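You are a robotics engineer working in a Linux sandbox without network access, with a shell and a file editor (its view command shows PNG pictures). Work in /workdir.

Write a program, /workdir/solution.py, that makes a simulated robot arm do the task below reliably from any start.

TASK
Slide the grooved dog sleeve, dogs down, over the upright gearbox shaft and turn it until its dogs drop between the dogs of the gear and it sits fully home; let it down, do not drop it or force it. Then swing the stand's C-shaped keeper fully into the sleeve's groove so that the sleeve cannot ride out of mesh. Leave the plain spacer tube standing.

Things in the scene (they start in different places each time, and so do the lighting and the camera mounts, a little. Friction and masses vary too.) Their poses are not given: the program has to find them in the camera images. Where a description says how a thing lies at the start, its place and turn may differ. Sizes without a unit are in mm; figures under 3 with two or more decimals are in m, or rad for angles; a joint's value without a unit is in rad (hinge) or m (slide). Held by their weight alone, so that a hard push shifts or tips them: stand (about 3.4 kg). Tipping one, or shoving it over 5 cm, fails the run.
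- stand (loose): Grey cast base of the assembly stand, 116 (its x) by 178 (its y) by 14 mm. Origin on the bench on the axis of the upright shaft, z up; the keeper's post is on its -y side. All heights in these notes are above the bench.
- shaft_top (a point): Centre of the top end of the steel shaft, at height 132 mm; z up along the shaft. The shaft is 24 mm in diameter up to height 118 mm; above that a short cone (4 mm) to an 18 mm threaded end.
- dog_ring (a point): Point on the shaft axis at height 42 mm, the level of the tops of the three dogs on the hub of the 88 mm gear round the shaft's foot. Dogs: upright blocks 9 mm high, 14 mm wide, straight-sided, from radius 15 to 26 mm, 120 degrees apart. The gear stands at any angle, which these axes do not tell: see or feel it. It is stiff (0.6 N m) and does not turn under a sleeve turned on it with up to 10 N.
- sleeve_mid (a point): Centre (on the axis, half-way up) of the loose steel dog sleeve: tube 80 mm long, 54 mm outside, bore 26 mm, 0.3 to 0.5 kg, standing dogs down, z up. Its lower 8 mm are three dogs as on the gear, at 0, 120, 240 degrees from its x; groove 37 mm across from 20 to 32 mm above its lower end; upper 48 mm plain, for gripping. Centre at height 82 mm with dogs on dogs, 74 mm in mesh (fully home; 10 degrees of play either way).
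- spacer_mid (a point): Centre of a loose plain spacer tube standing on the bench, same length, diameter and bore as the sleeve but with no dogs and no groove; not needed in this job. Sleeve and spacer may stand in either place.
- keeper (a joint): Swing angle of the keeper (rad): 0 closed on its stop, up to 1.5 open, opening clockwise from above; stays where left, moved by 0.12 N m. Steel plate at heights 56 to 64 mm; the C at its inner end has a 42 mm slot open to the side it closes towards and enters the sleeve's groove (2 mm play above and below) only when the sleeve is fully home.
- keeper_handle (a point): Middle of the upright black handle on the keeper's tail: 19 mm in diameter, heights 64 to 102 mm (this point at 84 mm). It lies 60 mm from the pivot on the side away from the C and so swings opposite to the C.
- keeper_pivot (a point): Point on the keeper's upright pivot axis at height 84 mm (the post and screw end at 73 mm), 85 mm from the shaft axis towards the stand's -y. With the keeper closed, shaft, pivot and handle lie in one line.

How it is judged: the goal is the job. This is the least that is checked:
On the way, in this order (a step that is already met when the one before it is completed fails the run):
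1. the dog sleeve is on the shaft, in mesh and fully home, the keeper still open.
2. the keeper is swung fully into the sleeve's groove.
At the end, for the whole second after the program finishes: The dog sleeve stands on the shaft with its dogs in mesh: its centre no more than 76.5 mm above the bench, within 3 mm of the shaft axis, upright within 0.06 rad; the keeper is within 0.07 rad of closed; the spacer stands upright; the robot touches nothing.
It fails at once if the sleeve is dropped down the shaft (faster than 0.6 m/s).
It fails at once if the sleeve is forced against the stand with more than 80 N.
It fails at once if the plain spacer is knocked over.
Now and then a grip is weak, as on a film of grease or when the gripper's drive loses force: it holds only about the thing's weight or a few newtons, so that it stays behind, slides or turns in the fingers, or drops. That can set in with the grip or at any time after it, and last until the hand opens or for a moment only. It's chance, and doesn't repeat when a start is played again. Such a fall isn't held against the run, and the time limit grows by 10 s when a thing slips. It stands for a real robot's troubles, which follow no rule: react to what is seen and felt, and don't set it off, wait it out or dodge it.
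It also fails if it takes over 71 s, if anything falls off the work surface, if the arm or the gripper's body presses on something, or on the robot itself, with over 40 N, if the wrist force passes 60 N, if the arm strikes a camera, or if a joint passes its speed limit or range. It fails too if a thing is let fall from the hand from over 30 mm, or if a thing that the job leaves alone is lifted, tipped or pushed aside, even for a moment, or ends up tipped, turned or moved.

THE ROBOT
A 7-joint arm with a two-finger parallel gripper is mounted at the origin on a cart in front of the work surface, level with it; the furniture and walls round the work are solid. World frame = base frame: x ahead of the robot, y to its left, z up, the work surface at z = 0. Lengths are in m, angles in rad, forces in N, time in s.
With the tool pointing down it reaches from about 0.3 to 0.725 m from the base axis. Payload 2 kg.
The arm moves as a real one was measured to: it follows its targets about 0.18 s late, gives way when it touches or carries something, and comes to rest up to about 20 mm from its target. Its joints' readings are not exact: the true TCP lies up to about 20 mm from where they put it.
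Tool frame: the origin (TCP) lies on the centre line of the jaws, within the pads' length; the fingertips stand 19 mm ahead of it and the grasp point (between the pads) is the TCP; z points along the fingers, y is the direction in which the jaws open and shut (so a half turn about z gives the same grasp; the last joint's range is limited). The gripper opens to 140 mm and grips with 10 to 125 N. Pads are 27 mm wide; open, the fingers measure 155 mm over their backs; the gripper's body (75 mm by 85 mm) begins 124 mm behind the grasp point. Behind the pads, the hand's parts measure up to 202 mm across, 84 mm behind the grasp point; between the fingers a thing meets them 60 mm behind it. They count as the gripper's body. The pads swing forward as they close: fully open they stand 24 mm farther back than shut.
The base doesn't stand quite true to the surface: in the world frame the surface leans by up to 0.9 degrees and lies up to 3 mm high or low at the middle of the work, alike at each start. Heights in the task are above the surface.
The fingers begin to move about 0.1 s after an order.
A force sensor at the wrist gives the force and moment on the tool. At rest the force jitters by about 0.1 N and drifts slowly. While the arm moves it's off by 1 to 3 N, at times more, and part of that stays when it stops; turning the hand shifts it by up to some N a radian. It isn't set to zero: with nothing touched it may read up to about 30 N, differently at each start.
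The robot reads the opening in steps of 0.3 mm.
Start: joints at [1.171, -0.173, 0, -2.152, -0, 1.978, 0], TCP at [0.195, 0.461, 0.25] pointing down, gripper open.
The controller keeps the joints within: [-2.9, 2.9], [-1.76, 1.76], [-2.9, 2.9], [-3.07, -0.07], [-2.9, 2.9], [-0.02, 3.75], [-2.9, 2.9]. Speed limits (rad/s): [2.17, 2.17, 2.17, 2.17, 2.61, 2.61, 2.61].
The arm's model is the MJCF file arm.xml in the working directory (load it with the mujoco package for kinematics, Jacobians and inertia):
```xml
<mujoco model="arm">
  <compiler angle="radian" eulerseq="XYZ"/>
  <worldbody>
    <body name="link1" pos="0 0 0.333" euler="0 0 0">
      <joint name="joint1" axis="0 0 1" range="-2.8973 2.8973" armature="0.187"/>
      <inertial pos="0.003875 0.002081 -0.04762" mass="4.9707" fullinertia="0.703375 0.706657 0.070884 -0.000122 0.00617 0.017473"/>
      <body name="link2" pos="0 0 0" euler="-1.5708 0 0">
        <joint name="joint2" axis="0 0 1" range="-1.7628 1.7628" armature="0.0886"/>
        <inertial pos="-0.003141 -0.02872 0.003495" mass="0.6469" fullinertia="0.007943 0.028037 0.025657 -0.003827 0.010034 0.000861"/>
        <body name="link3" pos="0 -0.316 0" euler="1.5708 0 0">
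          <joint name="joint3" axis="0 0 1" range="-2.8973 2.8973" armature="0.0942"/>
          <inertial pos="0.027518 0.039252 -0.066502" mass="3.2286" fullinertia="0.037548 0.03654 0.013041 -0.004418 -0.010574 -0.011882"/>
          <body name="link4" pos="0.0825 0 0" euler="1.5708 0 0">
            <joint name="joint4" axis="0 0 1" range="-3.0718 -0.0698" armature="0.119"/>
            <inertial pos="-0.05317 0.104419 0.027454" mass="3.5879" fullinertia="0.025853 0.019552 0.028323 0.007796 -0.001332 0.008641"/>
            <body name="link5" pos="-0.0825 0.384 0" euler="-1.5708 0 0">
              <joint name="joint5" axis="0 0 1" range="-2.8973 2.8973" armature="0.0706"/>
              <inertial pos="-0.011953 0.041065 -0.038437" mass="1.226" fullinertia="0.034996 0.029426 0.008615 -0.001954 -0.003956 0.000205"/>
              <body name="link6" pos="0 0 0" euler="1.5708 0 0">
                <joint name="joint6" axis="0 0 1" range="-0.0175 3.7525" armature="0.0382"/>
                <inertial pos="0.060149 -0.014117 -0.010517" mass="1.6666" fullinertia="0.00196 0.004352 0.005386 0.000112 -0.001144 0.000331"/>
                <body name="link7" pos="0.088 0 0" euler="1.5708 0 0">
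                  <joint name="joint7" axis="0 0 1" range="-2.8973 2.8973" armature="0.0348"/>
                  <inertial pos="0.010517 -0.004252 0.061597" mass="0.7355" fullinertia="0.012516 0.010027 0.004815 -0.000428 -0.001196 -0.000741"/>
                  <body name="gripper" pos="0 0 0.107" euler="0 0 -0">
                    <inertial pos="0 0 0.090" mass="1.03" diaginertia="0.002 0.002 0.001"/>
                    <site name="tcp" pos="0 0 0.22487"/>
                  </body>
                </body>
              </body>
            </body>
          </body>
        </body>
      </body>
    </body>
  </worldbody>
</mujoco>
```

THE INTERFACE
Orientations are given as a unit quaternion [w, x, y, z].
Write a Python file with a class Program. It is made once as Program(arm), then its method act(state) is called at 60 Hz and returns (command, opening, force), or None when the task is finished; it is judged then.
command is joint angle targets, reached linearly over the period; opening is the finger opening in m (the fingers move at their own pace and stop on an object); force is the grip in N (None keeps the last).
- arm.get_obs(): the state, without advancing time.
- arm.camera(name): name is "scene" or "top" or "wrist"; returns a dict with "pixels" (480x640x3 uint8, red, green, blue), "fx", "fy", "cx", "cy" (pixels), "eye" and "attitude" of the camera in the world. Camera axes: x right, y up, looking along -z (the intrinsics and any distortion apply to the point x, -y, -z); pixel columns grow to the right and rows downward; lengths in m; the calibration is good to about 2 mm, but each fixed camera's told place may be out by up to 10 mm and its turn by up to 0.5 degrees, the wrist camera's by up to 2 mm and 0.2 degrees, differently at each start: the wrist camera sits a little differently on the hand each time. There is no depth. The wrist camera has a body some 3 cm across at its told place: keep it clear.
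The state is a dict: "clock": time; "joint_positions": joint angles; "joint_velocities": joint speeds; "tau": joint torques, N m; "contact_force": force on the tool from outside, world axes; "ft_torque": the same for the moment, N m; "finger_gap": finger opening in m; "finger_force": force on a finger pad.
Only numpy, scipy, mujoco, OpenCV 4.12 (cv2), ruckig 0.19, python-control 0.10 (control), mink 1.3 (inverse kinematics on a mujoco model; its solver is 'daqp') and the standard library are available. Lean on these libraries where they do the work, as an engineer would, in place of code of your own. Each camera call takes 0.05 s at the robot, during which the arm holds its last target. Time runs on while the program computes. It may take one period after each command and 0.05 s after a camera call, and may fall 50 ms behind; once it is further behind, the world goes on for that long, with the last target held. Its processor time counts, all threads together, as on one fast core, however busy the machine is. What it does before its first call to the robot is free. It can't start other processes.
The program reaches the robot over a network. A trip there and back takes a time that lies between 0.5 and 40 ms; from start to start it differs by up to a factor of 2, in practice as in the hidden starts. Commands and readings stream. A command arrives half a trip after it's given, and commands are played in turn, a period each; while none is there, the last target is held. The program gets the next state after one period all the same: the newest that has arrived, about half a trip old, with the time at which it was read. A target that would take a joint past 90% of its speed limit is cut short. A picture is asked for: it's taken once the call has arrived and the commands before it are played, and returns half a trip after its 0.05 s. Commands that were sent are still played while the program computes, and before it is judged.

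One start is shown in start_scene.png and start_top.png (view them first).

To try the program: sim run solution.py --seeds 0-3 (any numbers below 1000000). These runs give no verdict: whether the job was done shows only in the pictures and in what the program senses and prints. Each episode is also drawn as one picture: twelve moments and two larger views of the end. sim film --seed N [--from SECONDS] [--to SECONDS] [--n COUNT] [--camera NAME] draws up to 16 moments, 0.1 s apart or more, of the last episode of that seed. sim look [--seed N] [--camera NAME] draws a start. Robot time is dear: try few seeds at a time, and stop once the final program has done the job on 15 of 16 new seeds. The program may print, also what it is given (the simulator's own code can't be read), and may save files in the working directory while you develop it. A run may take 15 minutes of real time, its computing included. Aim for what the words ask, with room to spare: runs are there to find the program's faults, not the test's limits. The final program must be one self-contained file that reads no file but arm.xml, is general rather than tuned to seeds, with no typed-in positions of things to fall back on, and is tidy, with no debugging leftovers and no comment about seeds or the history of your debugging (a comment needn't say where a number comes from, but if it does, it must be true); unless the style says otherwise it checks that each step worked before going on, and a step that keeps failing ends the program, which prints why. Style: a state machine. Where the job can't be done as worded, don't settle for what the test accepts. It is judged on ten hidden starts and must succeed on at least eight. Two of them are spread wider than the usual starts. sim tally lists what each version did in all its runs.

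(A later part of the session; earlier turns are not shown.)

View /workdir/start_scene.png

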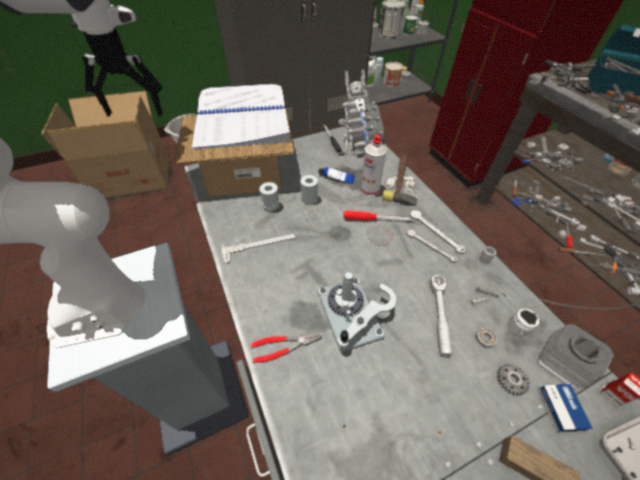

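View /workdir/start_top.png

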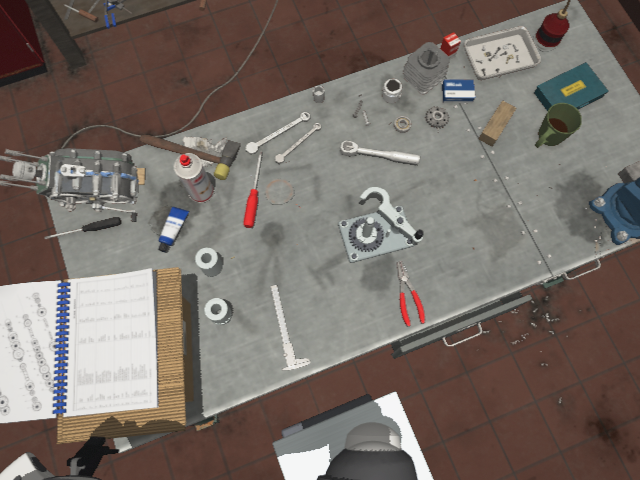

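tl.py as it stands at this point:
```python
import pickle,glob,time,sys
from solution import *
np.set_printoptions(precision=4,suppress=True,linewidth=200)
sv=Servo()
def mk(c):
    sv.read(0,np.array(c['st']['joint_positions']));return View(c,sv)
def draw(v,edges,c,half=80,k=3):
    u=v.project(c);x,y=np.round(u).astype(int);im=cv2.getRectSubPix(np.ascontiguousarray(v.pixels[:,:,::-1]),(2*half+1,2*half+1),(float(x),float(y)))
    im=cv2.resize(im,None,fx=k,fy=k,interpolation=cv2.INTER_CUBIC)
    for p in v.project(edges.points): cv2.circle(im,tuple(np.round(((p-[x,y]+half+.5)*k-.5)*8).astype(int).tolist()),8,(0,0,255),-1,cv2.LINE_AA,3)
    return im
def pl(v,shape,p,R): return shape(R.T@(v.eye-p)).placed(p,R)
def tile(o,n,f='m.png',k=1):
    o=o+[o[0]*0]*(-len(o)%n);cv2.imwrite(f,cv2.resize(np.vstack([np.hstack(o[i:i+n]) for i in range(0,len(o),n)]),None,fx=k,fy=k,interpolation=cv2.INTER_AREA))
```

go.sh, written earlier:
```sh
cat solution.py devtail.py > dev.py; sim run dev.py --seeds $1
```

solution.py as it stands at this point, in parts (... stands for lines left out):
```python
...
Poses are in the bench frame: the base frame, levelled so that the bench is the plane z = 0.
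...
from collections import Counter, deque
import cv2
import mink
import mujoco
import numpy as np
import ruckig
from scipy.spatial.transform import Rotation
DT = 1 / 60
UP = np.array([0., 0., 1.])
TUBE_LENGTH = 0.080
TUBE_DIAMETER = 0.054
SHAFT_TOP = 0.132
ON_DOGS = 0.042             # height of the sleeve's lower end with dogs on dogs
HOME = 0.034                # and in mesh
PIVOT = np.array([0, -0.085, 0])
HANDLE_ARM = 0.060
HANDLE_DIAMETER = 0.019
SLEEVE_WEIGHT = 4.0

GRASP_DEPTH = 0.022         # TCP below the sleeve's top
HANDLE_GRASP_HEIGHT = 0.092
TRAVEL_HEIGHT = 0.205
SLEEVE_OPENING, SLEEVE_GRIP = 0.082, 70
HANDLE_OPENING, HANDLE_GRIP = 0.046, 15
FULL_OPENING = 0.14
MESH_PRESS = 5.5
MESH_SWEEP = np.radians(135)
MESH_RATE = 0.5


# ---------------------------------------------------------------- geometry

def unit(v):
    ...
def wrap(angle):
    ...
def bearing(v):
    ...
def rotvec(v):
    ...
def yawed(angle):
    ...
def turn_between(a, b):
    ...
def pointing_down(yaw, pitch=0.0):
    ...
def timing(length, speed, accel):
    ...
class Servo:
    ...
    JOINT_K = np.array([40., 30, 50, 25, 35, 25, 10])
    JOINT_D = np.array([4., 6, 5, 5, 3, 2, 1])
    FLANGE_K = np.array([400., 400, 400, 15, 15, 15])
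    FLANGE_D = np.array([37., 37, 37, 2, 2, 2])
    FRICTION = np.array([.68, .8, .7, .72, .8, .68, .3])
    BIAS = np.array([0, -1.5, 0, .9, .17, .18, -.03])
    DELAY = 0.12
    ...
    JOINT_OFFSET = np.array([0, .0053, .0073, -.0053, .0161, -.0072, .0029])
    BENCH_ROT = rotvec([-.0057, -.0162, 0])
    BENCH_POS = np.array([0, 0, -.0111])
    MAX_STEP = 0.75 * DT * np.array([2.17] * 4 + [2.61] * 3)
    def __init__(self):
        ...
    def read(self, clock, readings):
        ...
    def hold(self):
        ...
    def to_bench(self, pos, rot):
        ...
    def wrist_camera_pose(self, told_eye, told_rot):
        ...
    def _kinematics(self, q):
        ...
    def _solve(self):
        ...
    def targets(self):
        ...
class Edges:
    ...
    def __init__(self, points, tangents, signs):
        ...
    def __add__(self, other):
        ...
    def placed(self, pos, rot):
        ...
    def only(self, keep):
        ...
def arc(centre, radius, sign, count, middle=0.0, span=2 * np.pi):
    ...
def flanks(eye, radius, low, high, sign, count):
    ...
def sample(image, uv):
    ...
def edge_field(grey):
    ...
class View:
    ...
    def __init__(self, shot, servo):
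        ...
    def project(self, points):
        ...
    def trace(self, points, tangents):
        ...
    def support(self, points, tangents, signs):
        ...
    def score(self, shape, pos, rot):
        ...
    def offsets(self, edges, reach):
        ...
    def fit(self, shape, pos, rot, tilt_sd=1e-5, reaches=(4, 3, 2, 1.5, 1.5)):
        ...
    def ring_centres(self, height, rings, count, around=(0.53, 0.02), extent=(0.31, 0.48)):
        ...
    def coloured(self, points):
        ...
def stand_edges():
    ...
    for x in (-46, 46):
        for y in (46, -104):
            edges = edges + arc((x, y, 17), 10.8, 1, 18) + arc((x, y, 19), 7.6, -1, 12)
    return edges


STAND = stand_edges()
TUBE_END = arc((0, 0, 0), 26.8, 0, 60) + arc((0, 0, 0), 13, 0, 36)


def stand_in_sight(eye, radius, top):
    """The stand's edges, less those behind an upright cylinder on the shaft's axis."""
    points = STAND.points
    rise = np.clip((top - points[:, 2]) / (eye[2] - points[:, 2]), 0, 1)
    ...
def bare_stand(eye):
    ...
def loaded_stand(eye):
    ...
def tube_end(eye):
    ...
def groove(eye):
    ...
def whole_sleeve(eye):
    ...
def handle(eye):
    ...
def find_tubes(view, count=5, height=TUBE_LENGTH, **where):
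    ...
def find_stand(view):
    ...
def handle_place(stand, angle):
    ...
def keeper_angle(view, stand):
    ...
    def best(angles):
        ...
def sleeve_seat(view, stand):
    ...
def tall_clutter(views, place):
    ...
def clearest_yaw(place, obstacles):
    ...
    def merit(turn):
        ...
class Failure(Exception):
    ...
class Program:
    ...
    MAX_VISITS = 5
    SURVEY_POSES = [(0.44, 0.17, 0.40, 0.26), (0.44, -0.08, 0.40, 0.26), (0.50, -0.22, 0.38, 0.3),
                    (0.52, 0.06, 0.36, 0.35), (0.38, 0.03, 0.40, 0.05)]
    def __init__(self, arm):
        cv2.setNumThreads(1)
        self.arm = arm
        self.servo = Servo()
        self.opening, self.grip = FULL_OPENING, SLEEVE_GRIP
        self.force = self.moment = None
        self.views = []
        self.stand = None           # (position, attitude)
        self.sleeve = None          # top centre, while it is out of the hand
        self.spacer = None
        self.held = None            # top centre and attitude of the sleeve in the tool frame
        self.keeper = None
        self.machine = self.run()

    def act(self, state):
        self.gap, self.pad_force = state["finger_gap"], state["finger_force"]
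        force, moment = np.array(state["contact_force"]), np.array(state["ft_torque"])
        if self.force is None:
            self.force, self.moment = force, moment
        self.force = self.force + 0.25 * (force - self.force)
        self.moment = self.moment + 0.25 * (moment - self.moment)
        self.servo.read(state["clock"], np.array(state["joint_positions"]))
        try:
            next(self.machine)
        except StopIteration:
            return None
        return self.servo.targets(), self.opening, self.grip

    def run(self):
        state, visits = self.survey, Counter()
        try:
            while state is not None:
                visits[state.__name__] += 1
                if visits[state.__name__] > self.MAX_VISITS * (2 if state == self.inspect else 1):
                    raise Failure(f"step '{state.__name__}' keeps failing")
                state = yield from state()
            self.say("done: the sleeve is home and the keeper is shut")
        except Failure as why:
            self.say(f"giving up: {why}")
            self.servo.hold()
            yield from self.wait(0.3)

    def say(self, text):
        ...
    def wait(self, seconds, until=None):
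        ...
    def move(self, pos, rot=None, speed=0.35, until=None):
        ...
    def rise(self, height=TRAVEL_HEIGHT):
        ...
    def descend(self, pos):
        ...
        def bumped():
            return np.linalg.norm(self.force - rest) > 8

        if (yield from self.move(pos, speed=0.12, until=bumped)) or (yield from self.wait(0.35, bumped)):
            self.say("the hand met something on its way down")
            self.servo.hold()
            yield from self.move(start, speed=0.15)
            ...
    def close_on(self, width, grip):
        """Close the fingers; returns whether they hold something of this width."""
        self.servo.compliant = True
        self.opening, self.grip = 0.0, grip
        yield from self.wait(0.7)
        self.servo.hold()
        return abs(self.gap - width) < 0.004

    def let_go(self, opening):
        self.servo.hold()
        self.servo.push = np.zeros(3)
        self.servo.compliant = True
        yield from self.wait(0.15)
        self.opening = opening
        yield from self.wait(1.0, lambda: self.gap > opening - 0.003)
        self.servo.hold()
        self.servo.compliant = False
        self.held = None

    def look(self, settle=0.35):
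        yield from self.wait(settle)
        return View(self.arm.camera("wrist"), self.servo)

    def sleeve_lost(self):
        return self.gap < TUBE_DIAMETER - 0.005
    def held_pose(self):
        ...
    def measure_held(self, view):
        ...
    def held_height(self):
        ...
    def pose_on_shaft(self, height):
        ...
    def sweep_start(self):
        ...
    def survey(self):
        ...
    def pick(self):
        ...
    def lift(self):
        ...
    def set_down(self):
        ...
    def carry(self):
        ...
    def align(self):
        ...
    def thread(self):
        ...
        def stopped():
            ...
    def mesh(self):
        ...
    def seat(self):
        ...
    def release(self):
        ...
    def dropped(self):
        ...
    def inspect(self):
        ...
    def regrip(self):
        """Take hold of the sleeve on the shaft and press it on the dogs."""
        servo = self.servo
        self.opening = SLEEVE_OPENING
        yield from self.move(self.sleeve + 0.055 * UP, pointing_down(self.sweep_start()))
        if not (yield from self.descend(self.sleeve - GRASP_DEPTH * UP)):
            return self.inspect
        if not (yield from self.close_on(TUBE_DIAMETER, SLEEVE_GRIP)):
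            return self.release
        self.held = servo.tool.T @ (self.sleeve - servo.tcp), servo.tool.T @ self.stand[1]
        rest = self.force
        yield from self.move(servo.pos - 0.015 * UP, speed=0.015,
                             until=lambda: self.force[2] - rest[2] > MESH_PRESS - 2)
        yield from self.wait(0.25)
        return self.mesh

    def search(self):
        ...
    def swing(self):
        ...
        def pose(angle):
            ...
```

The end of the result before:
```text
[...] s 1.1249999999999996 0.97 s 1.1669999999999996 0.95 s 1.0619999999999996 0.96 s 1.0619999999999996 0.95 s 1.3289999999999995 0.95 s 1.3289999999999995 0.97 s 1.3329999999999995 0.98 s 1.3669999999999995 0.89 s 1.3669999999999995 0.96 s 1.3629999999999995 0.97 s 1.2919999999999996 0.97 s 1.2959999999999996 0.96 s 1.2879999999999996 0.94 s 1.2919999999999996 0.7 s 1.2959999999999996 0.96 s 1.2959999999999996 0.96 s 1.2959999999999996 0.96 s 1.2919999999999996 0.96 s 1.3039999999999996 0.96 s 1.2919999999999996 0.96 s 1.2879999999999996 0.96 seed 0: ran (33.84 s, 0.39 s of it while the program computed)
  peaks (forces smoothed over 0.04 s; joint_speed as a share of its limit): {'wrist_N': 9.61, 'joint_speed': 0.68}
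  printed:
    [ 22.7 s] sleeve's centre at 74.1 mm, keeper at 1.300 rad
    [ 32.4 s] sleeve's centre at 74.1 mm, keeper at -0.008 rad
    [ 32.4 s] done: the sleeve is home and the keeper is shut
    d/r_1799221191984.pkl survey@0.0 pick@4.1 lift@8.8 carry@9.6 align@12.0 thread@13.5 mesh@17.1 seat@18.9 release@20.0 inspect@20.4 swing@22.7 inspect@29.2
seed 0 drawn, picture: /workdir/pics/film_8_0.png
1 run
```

```bash
cd /workdir; cat > pr.py <<'E'
from tl import *
import matplotlib; matplotlib.use('Agg'); import matplotlib.pyplot as plt
f=sys.argv[1] if len(sys.argv)>1 else sorted(glob.glob('d/r_*'))[-1]
L,pics,ev=pickle.load(open(f,'rb'));A=lambda k:np.array([l[k] for l in L]);t=A('clock')
fg,a=plt.subplots(7,1,figsize=(19,15),sharex=True)
F=A('contact_force');a[0].plot(t,F-F[0]);M=A('ft_torque');a[1].plot(t,M-M[0]);a[2].plot(t,A('h')*1e3,t,A('tcp')[:,2]*1e3);a[2].set_ylim(20,160)
a[3].plot(t,(A('tcp')-np.array([np.interp(t-.12,t,x) for x in A('pos').T]).T)*1e3);a[3].set_ylim(-12,12)
a[4].plot(t,A('finger_gap')*1e3,t,A('finger_force'));a[5].plot(t,A('trim')-sv.BIAS);a[6].plot(t,A('joint_positions')[:,6])
for x in a:
    x.grid()
    for tt,n in ev:x.axvline(tt,c='k',lw=.6)
for tt,n in ev:a[0].text(tt,0,n,rotation=90)
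if len(sys.argv)>2:a[0].set_xlim(float(sys.argv[2]),float(sys.argv[3]))
plt.tight_layout();plt.savefig('g.png')
o=[]
for c in pics:
    v=mk(c);im=v.pixels[:,:,::-1].copy();E=[]
    if c['stand'] is not None:
        sh=loaded_stand if c['state'] in('inspect','thread') else bare_stand
        p,R,s=v.fit(sh,*c['stand'],tilt_sd=.003,reaches=(8,6,4,3,2,1.5));E.append(pl(v,sh,p,R));print(c['state'],'stand',p,R[:2,2],round(s,2))
    if c['held'] is not None:
        p,R,s=v.fit(whole_sleeve,sv.tcp+sv.tool@c['held'][0],sv.tool@c['held'][1],tilt_sd=.02);E.append(pl(v,whole_sleeve,p,R));print('   held',c['held'][0],sv.tool.T@(p-sv.tcp),(sv.tool.T@R)[:2,2],round(s,2))
    for e in E:
        for u in v.project(e.points):cv2.circle(im,tuple(np.round(u).astype(int).tolist()),0,(0,0,255),-1)
    cv2.putText(im,f"{c['state']} {c['st']['clock']:.1f}",(5,20),0,.7,(0,255,255),2);o.append(im)
tile(o[2:14],3)
E
python3 pr.py
```

View /workdir/m.png

View /workdir/g.png

View /workdir/pics/film_8_0.png

```text
pick stand [ 0.5238 -0.1603  0.0006] [-0.0024  0.0037] 0.71
lift stand [ 0.5236 -0.1597  0.0007] [0.0009 0.0017] 0.55
   held [-0.0011  0.0005 -0.0208] [-0.0009 -0.0002 -0.02  ] [-0.0052  0.    ] 0.73
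align stand [ 0.5238 -0.1604  0.    ] [-0.0018  0.0003] 0.72
   held [-0.0009 -0.0002 -0.02  ] [-0.0007 -0.0001 -0.0199] [-0.0046 -0.0003] 0.75
thread stand [ 0.5237 -0.1602 -0.001 ] [-0.003   0.0013] 0.56
   held [-0.0007 -0.0001 -0.0199] [-0.0008 -0.0002 -0.0201] [-0.0077 -0.0004] 0.74
inspect stand [ 0.5233 -0.1609  0.0003] [-0.0034  0.0027] 0.55
inspect stand [ 0.5233 -0.1609  0.0002] [-0.0041  0.0023] 0.69
```

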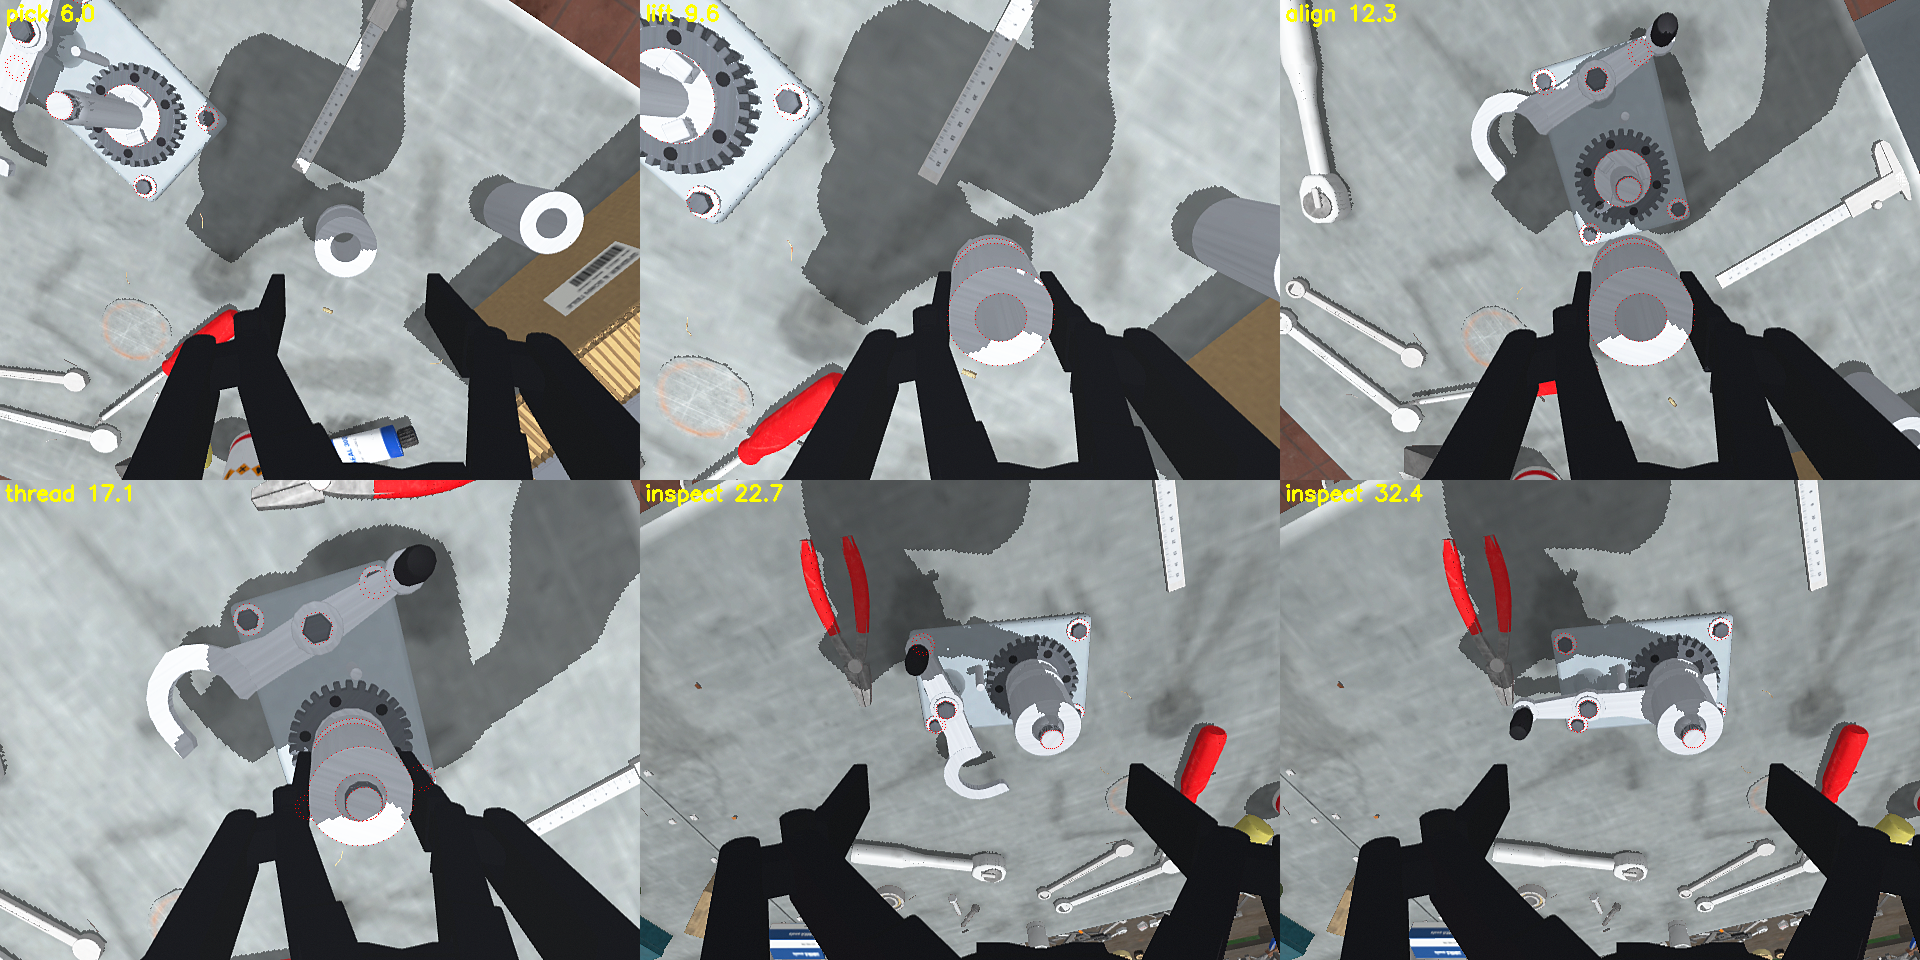

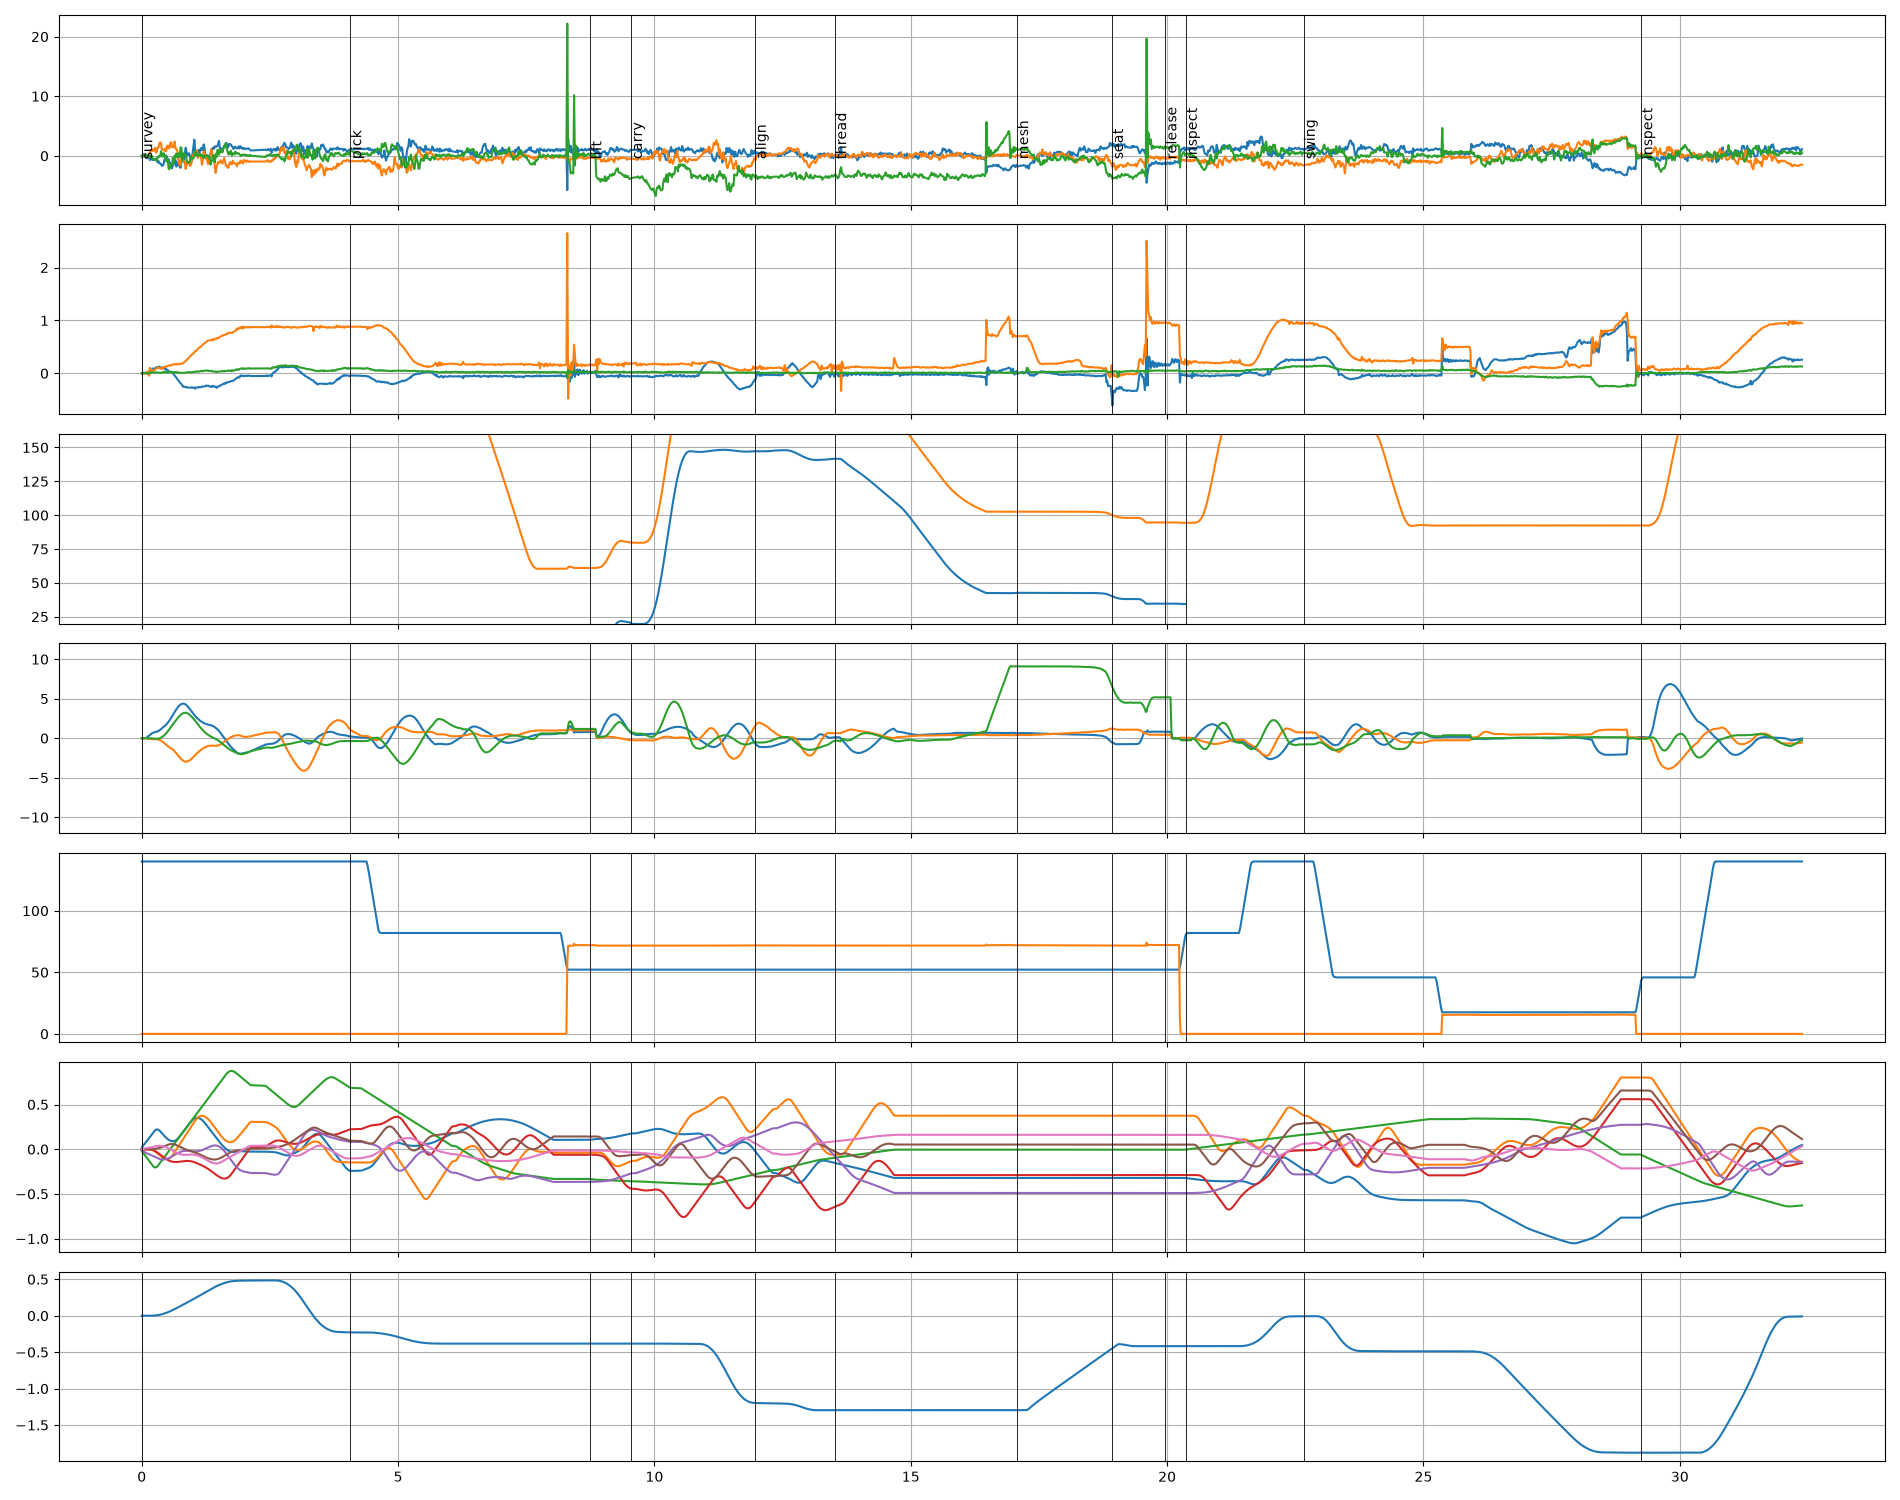

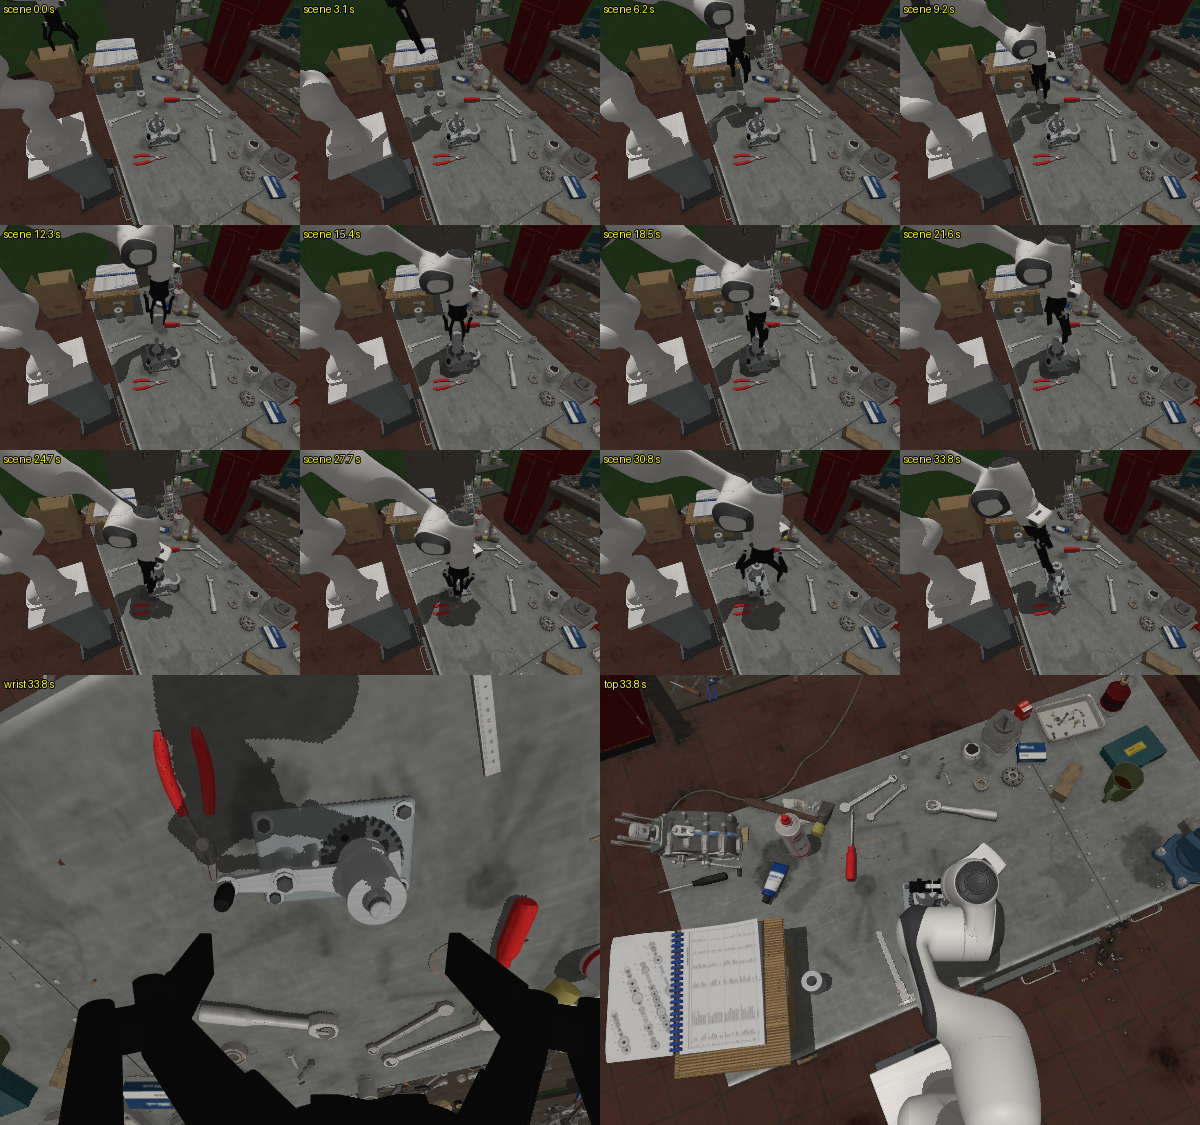

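```bash
cd /workdir; python3 - <<'E'
s=open('solution.py').read()
def rep(a,b):
    global s
    assert s.count(a)==1,a
    s=s.replace(a,b)
rep('''        force, moment = np.array(state["contact_force"]), np.array(state["ft_torque"])
        if self.force is None:
            self.force, self.moment = force, moment
        self.force = self.force + 0.25 * (force - self.force)
        self.moment = self.moment + 0.25 * (moment - self.moment)
''','''        self.wrenches.append(np.r_[state["contact_force"], state["ft_torque"]])
        self.force, self.moment = np.split(np.median(self.wrenches, axis=0), 2)
''')
rep("        self.force = self.moment = None\n","        self.wrenches = deque(maxlen=7)\n")
rep('''    def look(self''','''    def press(self, rest):
        """Lean on the sleeve until the wrist feels the meshing force above its reading at rest."""
        for _ in range(3):
            short = MESH_PRESS - (self.force[2] - rest[2])
            if abs(short) < 0.8 or self.sleeve_lost():
                return
            self.servo.push = self.servo.push - np.clip(short, -3, 3) * UP
            yield from self.wait(0.3)

    def look(self''')
rep("MESH_PRESS = 5.5","MESH_PRESS = 6.5")
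rep('''        servo.compliant = True
        view = yield from self.look(0.25)
''','''        servo.compliant = True
        yield from self.wait(0.3)
        yield from self.press(rest)
        view = yield from self.look(0)
''')
rep('''        servo.hold()
        yield from self.move(servo.pos + (SHAFT''','''        servo.hold()
        servo.push = SLEEVE_WEIGHT * UP
        yield from self.move(servo.pos + (SHAFT''')
rep('''        yield from self.move(servo.pos - 0.015 * UP, speed=0.015,
                             until=lambda: self.force[2] - rest[2] > MESH_PRESS - 2)
        yield from self.wait(0.25)
''','''        rest = rest - SLEEVE_WEIGHT / 2 * UP
        yield from self.move(servo.pos - 0.008 * UP, speed=0.02)
        yield from self.wait(0.25)
        yield from self.press(rest)
''')
rep("arc((0, 0, 0), 13, 0, 36)","arc((0, 0, 0), 13.1, 0, 36)")
open('solution.py','w').write(s)
E
sh go.sh 1-6
```

```text
seed 1: ran (33.87 s, 0.29 s of it while the program computed)
  peaks (forces smoothed over 0.04 s; joint_speed as a share of its limit): {'wrist_N': 6.97, 'joint_speed': 0.66}
  printed:
    [ 22.4 s] sleeve's centre at 74.5 mm, keeper at 1.121 rad
    [ 32.4 s] sleeve's centre at 74.6 mm, keeper at -0.000 rad
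    [ 32.4 s] done: the sleeve is home and the keeper is shut
    d/r_1799221286771.pkl survey@0.0 pick@4.0 lift@8.8 carry@9.7 align@12.3 thread@13.9 mesh@17.7 seat@18.4 release@19.3 inspect@19.8 swing@22.4 inspect@29.0
seed 2: ran (35.19 s, 0.3 s of it while the program computed)
  peaks (forces smoothed over 0.04 s; joint_speed as a share of its limit): {'wrist_N': 9.87, 'joint_speed': 0.7}
  printed:
    [ 23.8 s] sleeve's centre at 74.9 mm, keeper at 1.163 rad
    [ 33.7 s] sleeve's centre at 74.3 mm, keeper at 0.004 rad
    [ 33.7 s] done: the sleeve is home and the keeper is shut
    d/r_1799221286879.pkl survey@0.0 pick@4.0 lift@8.9 carry@9.7 align@13.0 thread@14.6 mesh@18.3 seat@20.1 release@21.1 inspect@21.5 swing@23.8 inspect@30.4
seed 3: ran (33.24 s, 0.28 s of it while the program computed)
  peaks (forces smoothed over 0.04 s; joint_speed as a share of its limit): {'wrist_N': 6.95, 'joint_speed': 0.71}
  printed:
    [ 21.6 s] sleeve's centre at 74.4 mm, keeper at 1.296 rad
    [ 31.8 s] sleeve's centre at 74.6 mm, keeper at -0.000 rad
    [ 31.8 s] done: the sleeve is home and the keeper is shut
    d/r_1799221286982.pkl survey@0.0 pick@4.0 lift@8.7 carry@9.5 align@11.8 thread@13.3 seat@17.7 release@18.3 inspect@18.7 swing@21.6 inspect@28.4
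seed 4: ran (33.68 s, 0.27 s of it while the program computed)
  peaks (forces smoothed over 0.04 s; joint_speed as a share of its limit): {'wrist_N': 6.1, 'joint_speed': 0.65}
  printed:
    [ 22.4 s] sleeve's centre at 75.1 mm, keeper at 1.388 rad
    [ 32.3 s] sleeve's centre at 74.1 mm, keeper at -0.004 rad
    [ 32.3 s] done: the sleeve is home and the keeper is shut
    d/r_1799221286573.pkl survey@0.0 pick@4.0 lift@9.1 carry@9.9 align@12.6 thread@14.2 mesh@18.1 seat@18.4 release@19.2 inspect@19.6 swing@22.4 inspect@29.2
seed 5: ran (35.22 s, 0.33 s of it while the program computed)
  peaks (forces smoothed over 0.04 s; joint_speed as a share of its limit): {'wrist_N': 9.57, 'joint_speed': 0.7}
  printed:
    [ 23.9 s] sleeve's centre at 74.4 mm, keeper at 1.358 rad
    [ 33.8 s] sleeve's centre at 74.2 mm, keeper at -0.000 rad
    [ 33.8 s] done: the sleeve is home and the keeper is shut
    d/r_1799221342111.pkl survey@0.0 pick@4.1 lift@8.8 carry@9.6 align@12.7 thread@14.2 mesh@17.9 seat@20.2 release@21.2 inspect@21.6 swing@23.9 inspect@30.6
seed 6: ran (33.04 s, 0.36 s of it while the program computed)
  peaks (forces smoothed over 0.04 s; joint_speed as a share of its limit): {'wrist_N': 7.08, 'joint_speed': 0.68}
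  printed:
    [ 21.7 s] sleeve's centre at 74.1 mm, keeper at 1.329 rad
    [ 31.7 s] sleeve's centre at 73.8 mm, keeper at -0.004 rad
    [ 31.7 s] done: the sleeve is home and the keeper is shut
    d/r_1799221351477.pkl survey@0.0 pick@4.1 lift@8.8 carry@9.6 align@12.1 thread@13.7 seat@17.9 release@18.4 inspect@18.8 swing@21.7 inspect@28.4
seed 1 drawn, picture: /workdir/pics/film_14_1.png
seed 2 drawn, picture: /workdir/pics/film_14_2.png
seed 3 drawn, picture: /workdir/pics/film_14_3.png
seed 4 drawn, picture: /workdir/pics/film_14_4.png
seed 5 drawn, picture: /workdir/pics/film_14_5.png
seed 6 drawn, picture: /workdir/pics/film_14_6.png
6 run
```

```bash
cd /workdir; sh go.sh 7-14 | grep -v drawn; cat > ov.py <<'E'
from tl import *
import matplotlib; matplotlib.use('Agg'); import matplotlib.pyplot as plt
fg,a=plt.subplots(5,2,figsize=(19,14))
for f in sorted(glob.glob('d/r_*'))[-int(sys.argv[1]):]:
    L,pics,ev=pickle.load(open(f,'rb'))
    for col,S in enumerate((('thread','mesh','seat','release'),('swing',))):
        l=[x for x in L if x['state'] in S]
        if not l: continue
        A=lambda k:np.array([x[k] for x in l]);t=A('clock');t-=t[0];F=A('contact_force');F-=F[:8].mean(0);M=A('ft_torque');M-=M[:8].mean(0)
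        a[0,col].plot(t,F[:,2]);a[1,col].plot(t,np.hypot(*F[:,:2].T));a[2,col].plot(t,M[:,2]);a[3,col].plot(t,A('h')*1e3 if col==0 else A('tcp')[:,2]);a[4,col].plot(t,A('finger_force'))
a[0,0].set_ylim(-4,14);a[3,0].set_ylim(30,50);a[1,0].set_ylim(0,10)
[x.grid() for x in a.ravel()];plt.tight_layout();plt.savefig('g.png')
E
python3 ov.py 14
```

View /workdir/g.png

```text
seed 7: ran (34.07 s, 0.22 s of it while the program computed)
  peaks (forces smoothed over 0.04 s; joint_speed as a share of its limit): {'wrist_N': 6.64, 'joint_speed': 0.69}
  printed:
    [ 22.7 s] sleeve's centre at 74.9 mm, keeper at 1.200 rad
    [ 32.7 s] sleeve's centre at 74.6 mm, keeper at 0.004 rad
    [ 32.7 s] done: the sleeve is home and the keeper is shut
    d/r_1799221443309.pkl survey@0.0 pick@4.0 lift@8.7 carry@9.5 align@12.8 thread@14.4 seat@18.8 release@19.5 inspect@19.9 swing@22.7 inspect@29.3
seed 8: ran (33.41 s, 0.19 s of it while the program computed)
  peaks (forces smoothed over 0.04 s; joint_speed as a share of its limit): {'wrist_N': 8.18, 'joint_speed': 0.69}
  printed:
    [ 21.6 s] sleeve's centre at 75.3 mm, keeper at 1.325 rad
    [ 32.0 s] sleeve's centre at 74.9 mm, keeper at -0.000 rad
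    [ 32.0 s] done: the sleeve is home and the keeper is shut
    d/r_1799221443545.pkl survey@0.0 pick@3.9 lift@8.6 carry@9.4 align@11.9 thread@13.5 seat@17.6 release@18.2 inspect@18.6 swing@21.6 inspect@28.5
seed 9: ran (33.77 s, 0.24 s of it while the program computed)
  peaks (forces smoothed over 0.04 s; joint_speed as a share of its limit): {'wrist_N': 9.61, 'joint_speed': 0.7}
  printed:
    [ 22.3 s] sleeve's centre at 74.4 mm, keeper at 1.388 rad
    [ 32.4 s] sleeve's centre at 74.4 mm, keeper at -0.000 rad
    [ 32.4 s] done: the sleeve is home and the keeper is shut
    d/r_1799221443435.pkl survey@0.0 pick@4.0 lift@9.0 carry@9.8 align@12.2 thread@13.8 mesh@17.4 seat@18.2 release@19.2 inspect@19.6 swing@22.3 inspect@29.1
seed 10: ran (45.89 s, 0.27 s of it while the program computed)
  peaks (forces smoothed over 0.04 s; joint_speed as a share of its limit): {'wrist_N': 9.43, 'joint_speed': 0.68}
  printed:
    [ 23.6 s] sleeve's centre at 83.0 mm, keeper at 1.333 rad
    [ 34.6 s] sleeve's centre at 75.0 mm, keeper at 1.333 rad
    [ 44.5 s] sleeve's centre at 74.3 mm, keeper at -0.004 rad
    [ 44.5 s] done: the sleeve is home and the keeper is shut
    d/r_1799221443590.pkl survey@0.0 pick@4.0 lift@8.8 carry@9.6 align@12.1 thread@13.6 mesh@17.6 seat@19.6 release@20.9 inspect@21.3 regrip@23.6 mesh@28.1 seat@31.0 release@31.9 inspect@32.3 swing@34.6 inspect@41.3
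seed 11: ran (33.76 s, 0.29 s of it while the program computed)
  peaks (forces smoothed over 0.04 s; joint_speed as a share of its limit): {'wrist_N': 7.47, 'joint_speed': 0.68}
  printed:
    [ 22.8 s] sleeve's centre at 74.8 mm, keeper at 1.054 rad
    [ 32.4 s] sleeve's centre at 74.3 mm, keeper at -0.004 rad
    [ 32.4 s] done: the sleeve is home and the keeper is shut
    d/r_1799221514736.pkl survey@0.0 pick@4.0 lift@9.1 carry@9.9 align@12.8 thread@14.4 seat@18.9 release@19.4 inspect@19.8 swing@22.8 inspect@29.2
seed 12: ran (33.5 s, 0.22 s of it while the program computed)
  peaks (forces smoothed over 0.04 s; joint_speed as a share of its limit): {'wrist_N': 6.04, 'joint_speed': 0.68}
  printed:
    [ 22.4 s] sleeve's centre at 74.2 mm, keeper at 1.171 rad
    [ 32.1 s] sleeve's centre at 73.9 mm, keeper at -0.000 rad
    [ 32.1 s] done: the sleeve is home and the keeper is shut
    d/r_1799221517206.pkl survey@0.0 pick@4.0 lift@9.0 carry@9.8 align@12.5 thread@14.1 seat@18.5 release@19.0 inspect@19.4 swing@22.4 inspect@28.9
seed 13: ran (36.55 s, 0.29 s of it while the program computed)
  peaks (forces smoothed over 0.04 s; joint_speed as a share of its limit): {'wrist_N': 8.13, 'joint_speed': 0.66}
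  printed:
    [ 25.4 s] sleeve's centre at 75.6 mm, keeper at 1.325 rad
    [ 35.2 s] sleeve's centre at 75.1 mm, keeper at -0.000 rad
    [ 35.2 s] done: the sleeve is home and the keeper is shut
    d/r_1799221517883.pkl survey@0.0 pick@5.6 lift@10.8 carry@11.6 align@14.4 thread@16.0 mesh@20.0 seat@21.8 release@22.7 inspect@23.1 swing@25.4 inspect@32.0
seed 14: ran (36.26 s, 0.22 s of it while the program computed)
  peaks (forces smoothed over 0.04 s; joint_speed as a share of its limit): {'wrist_N': 8.65, 'joint_speed': 0.61}
  printed:
    [ 24.8 s] sleeve's centre at 74.8 mm, keeper at 1.158 rad
    [ 34.9 s] sleeve's centre at 74.9 mm, keeper at 0.004 rad
    [ 34.9 s] done: the sleeve is home and the keeper is shut
    d/r_1799221553442.pkl survey@0.0 pick@4.0 lift@8.8 carry@9.6 align@12.4 thread@14.0 mesh@17.7 seat@21.1 release@22.1 inspect@22.6 swing@24.8 inspect@32.3
8 run
```

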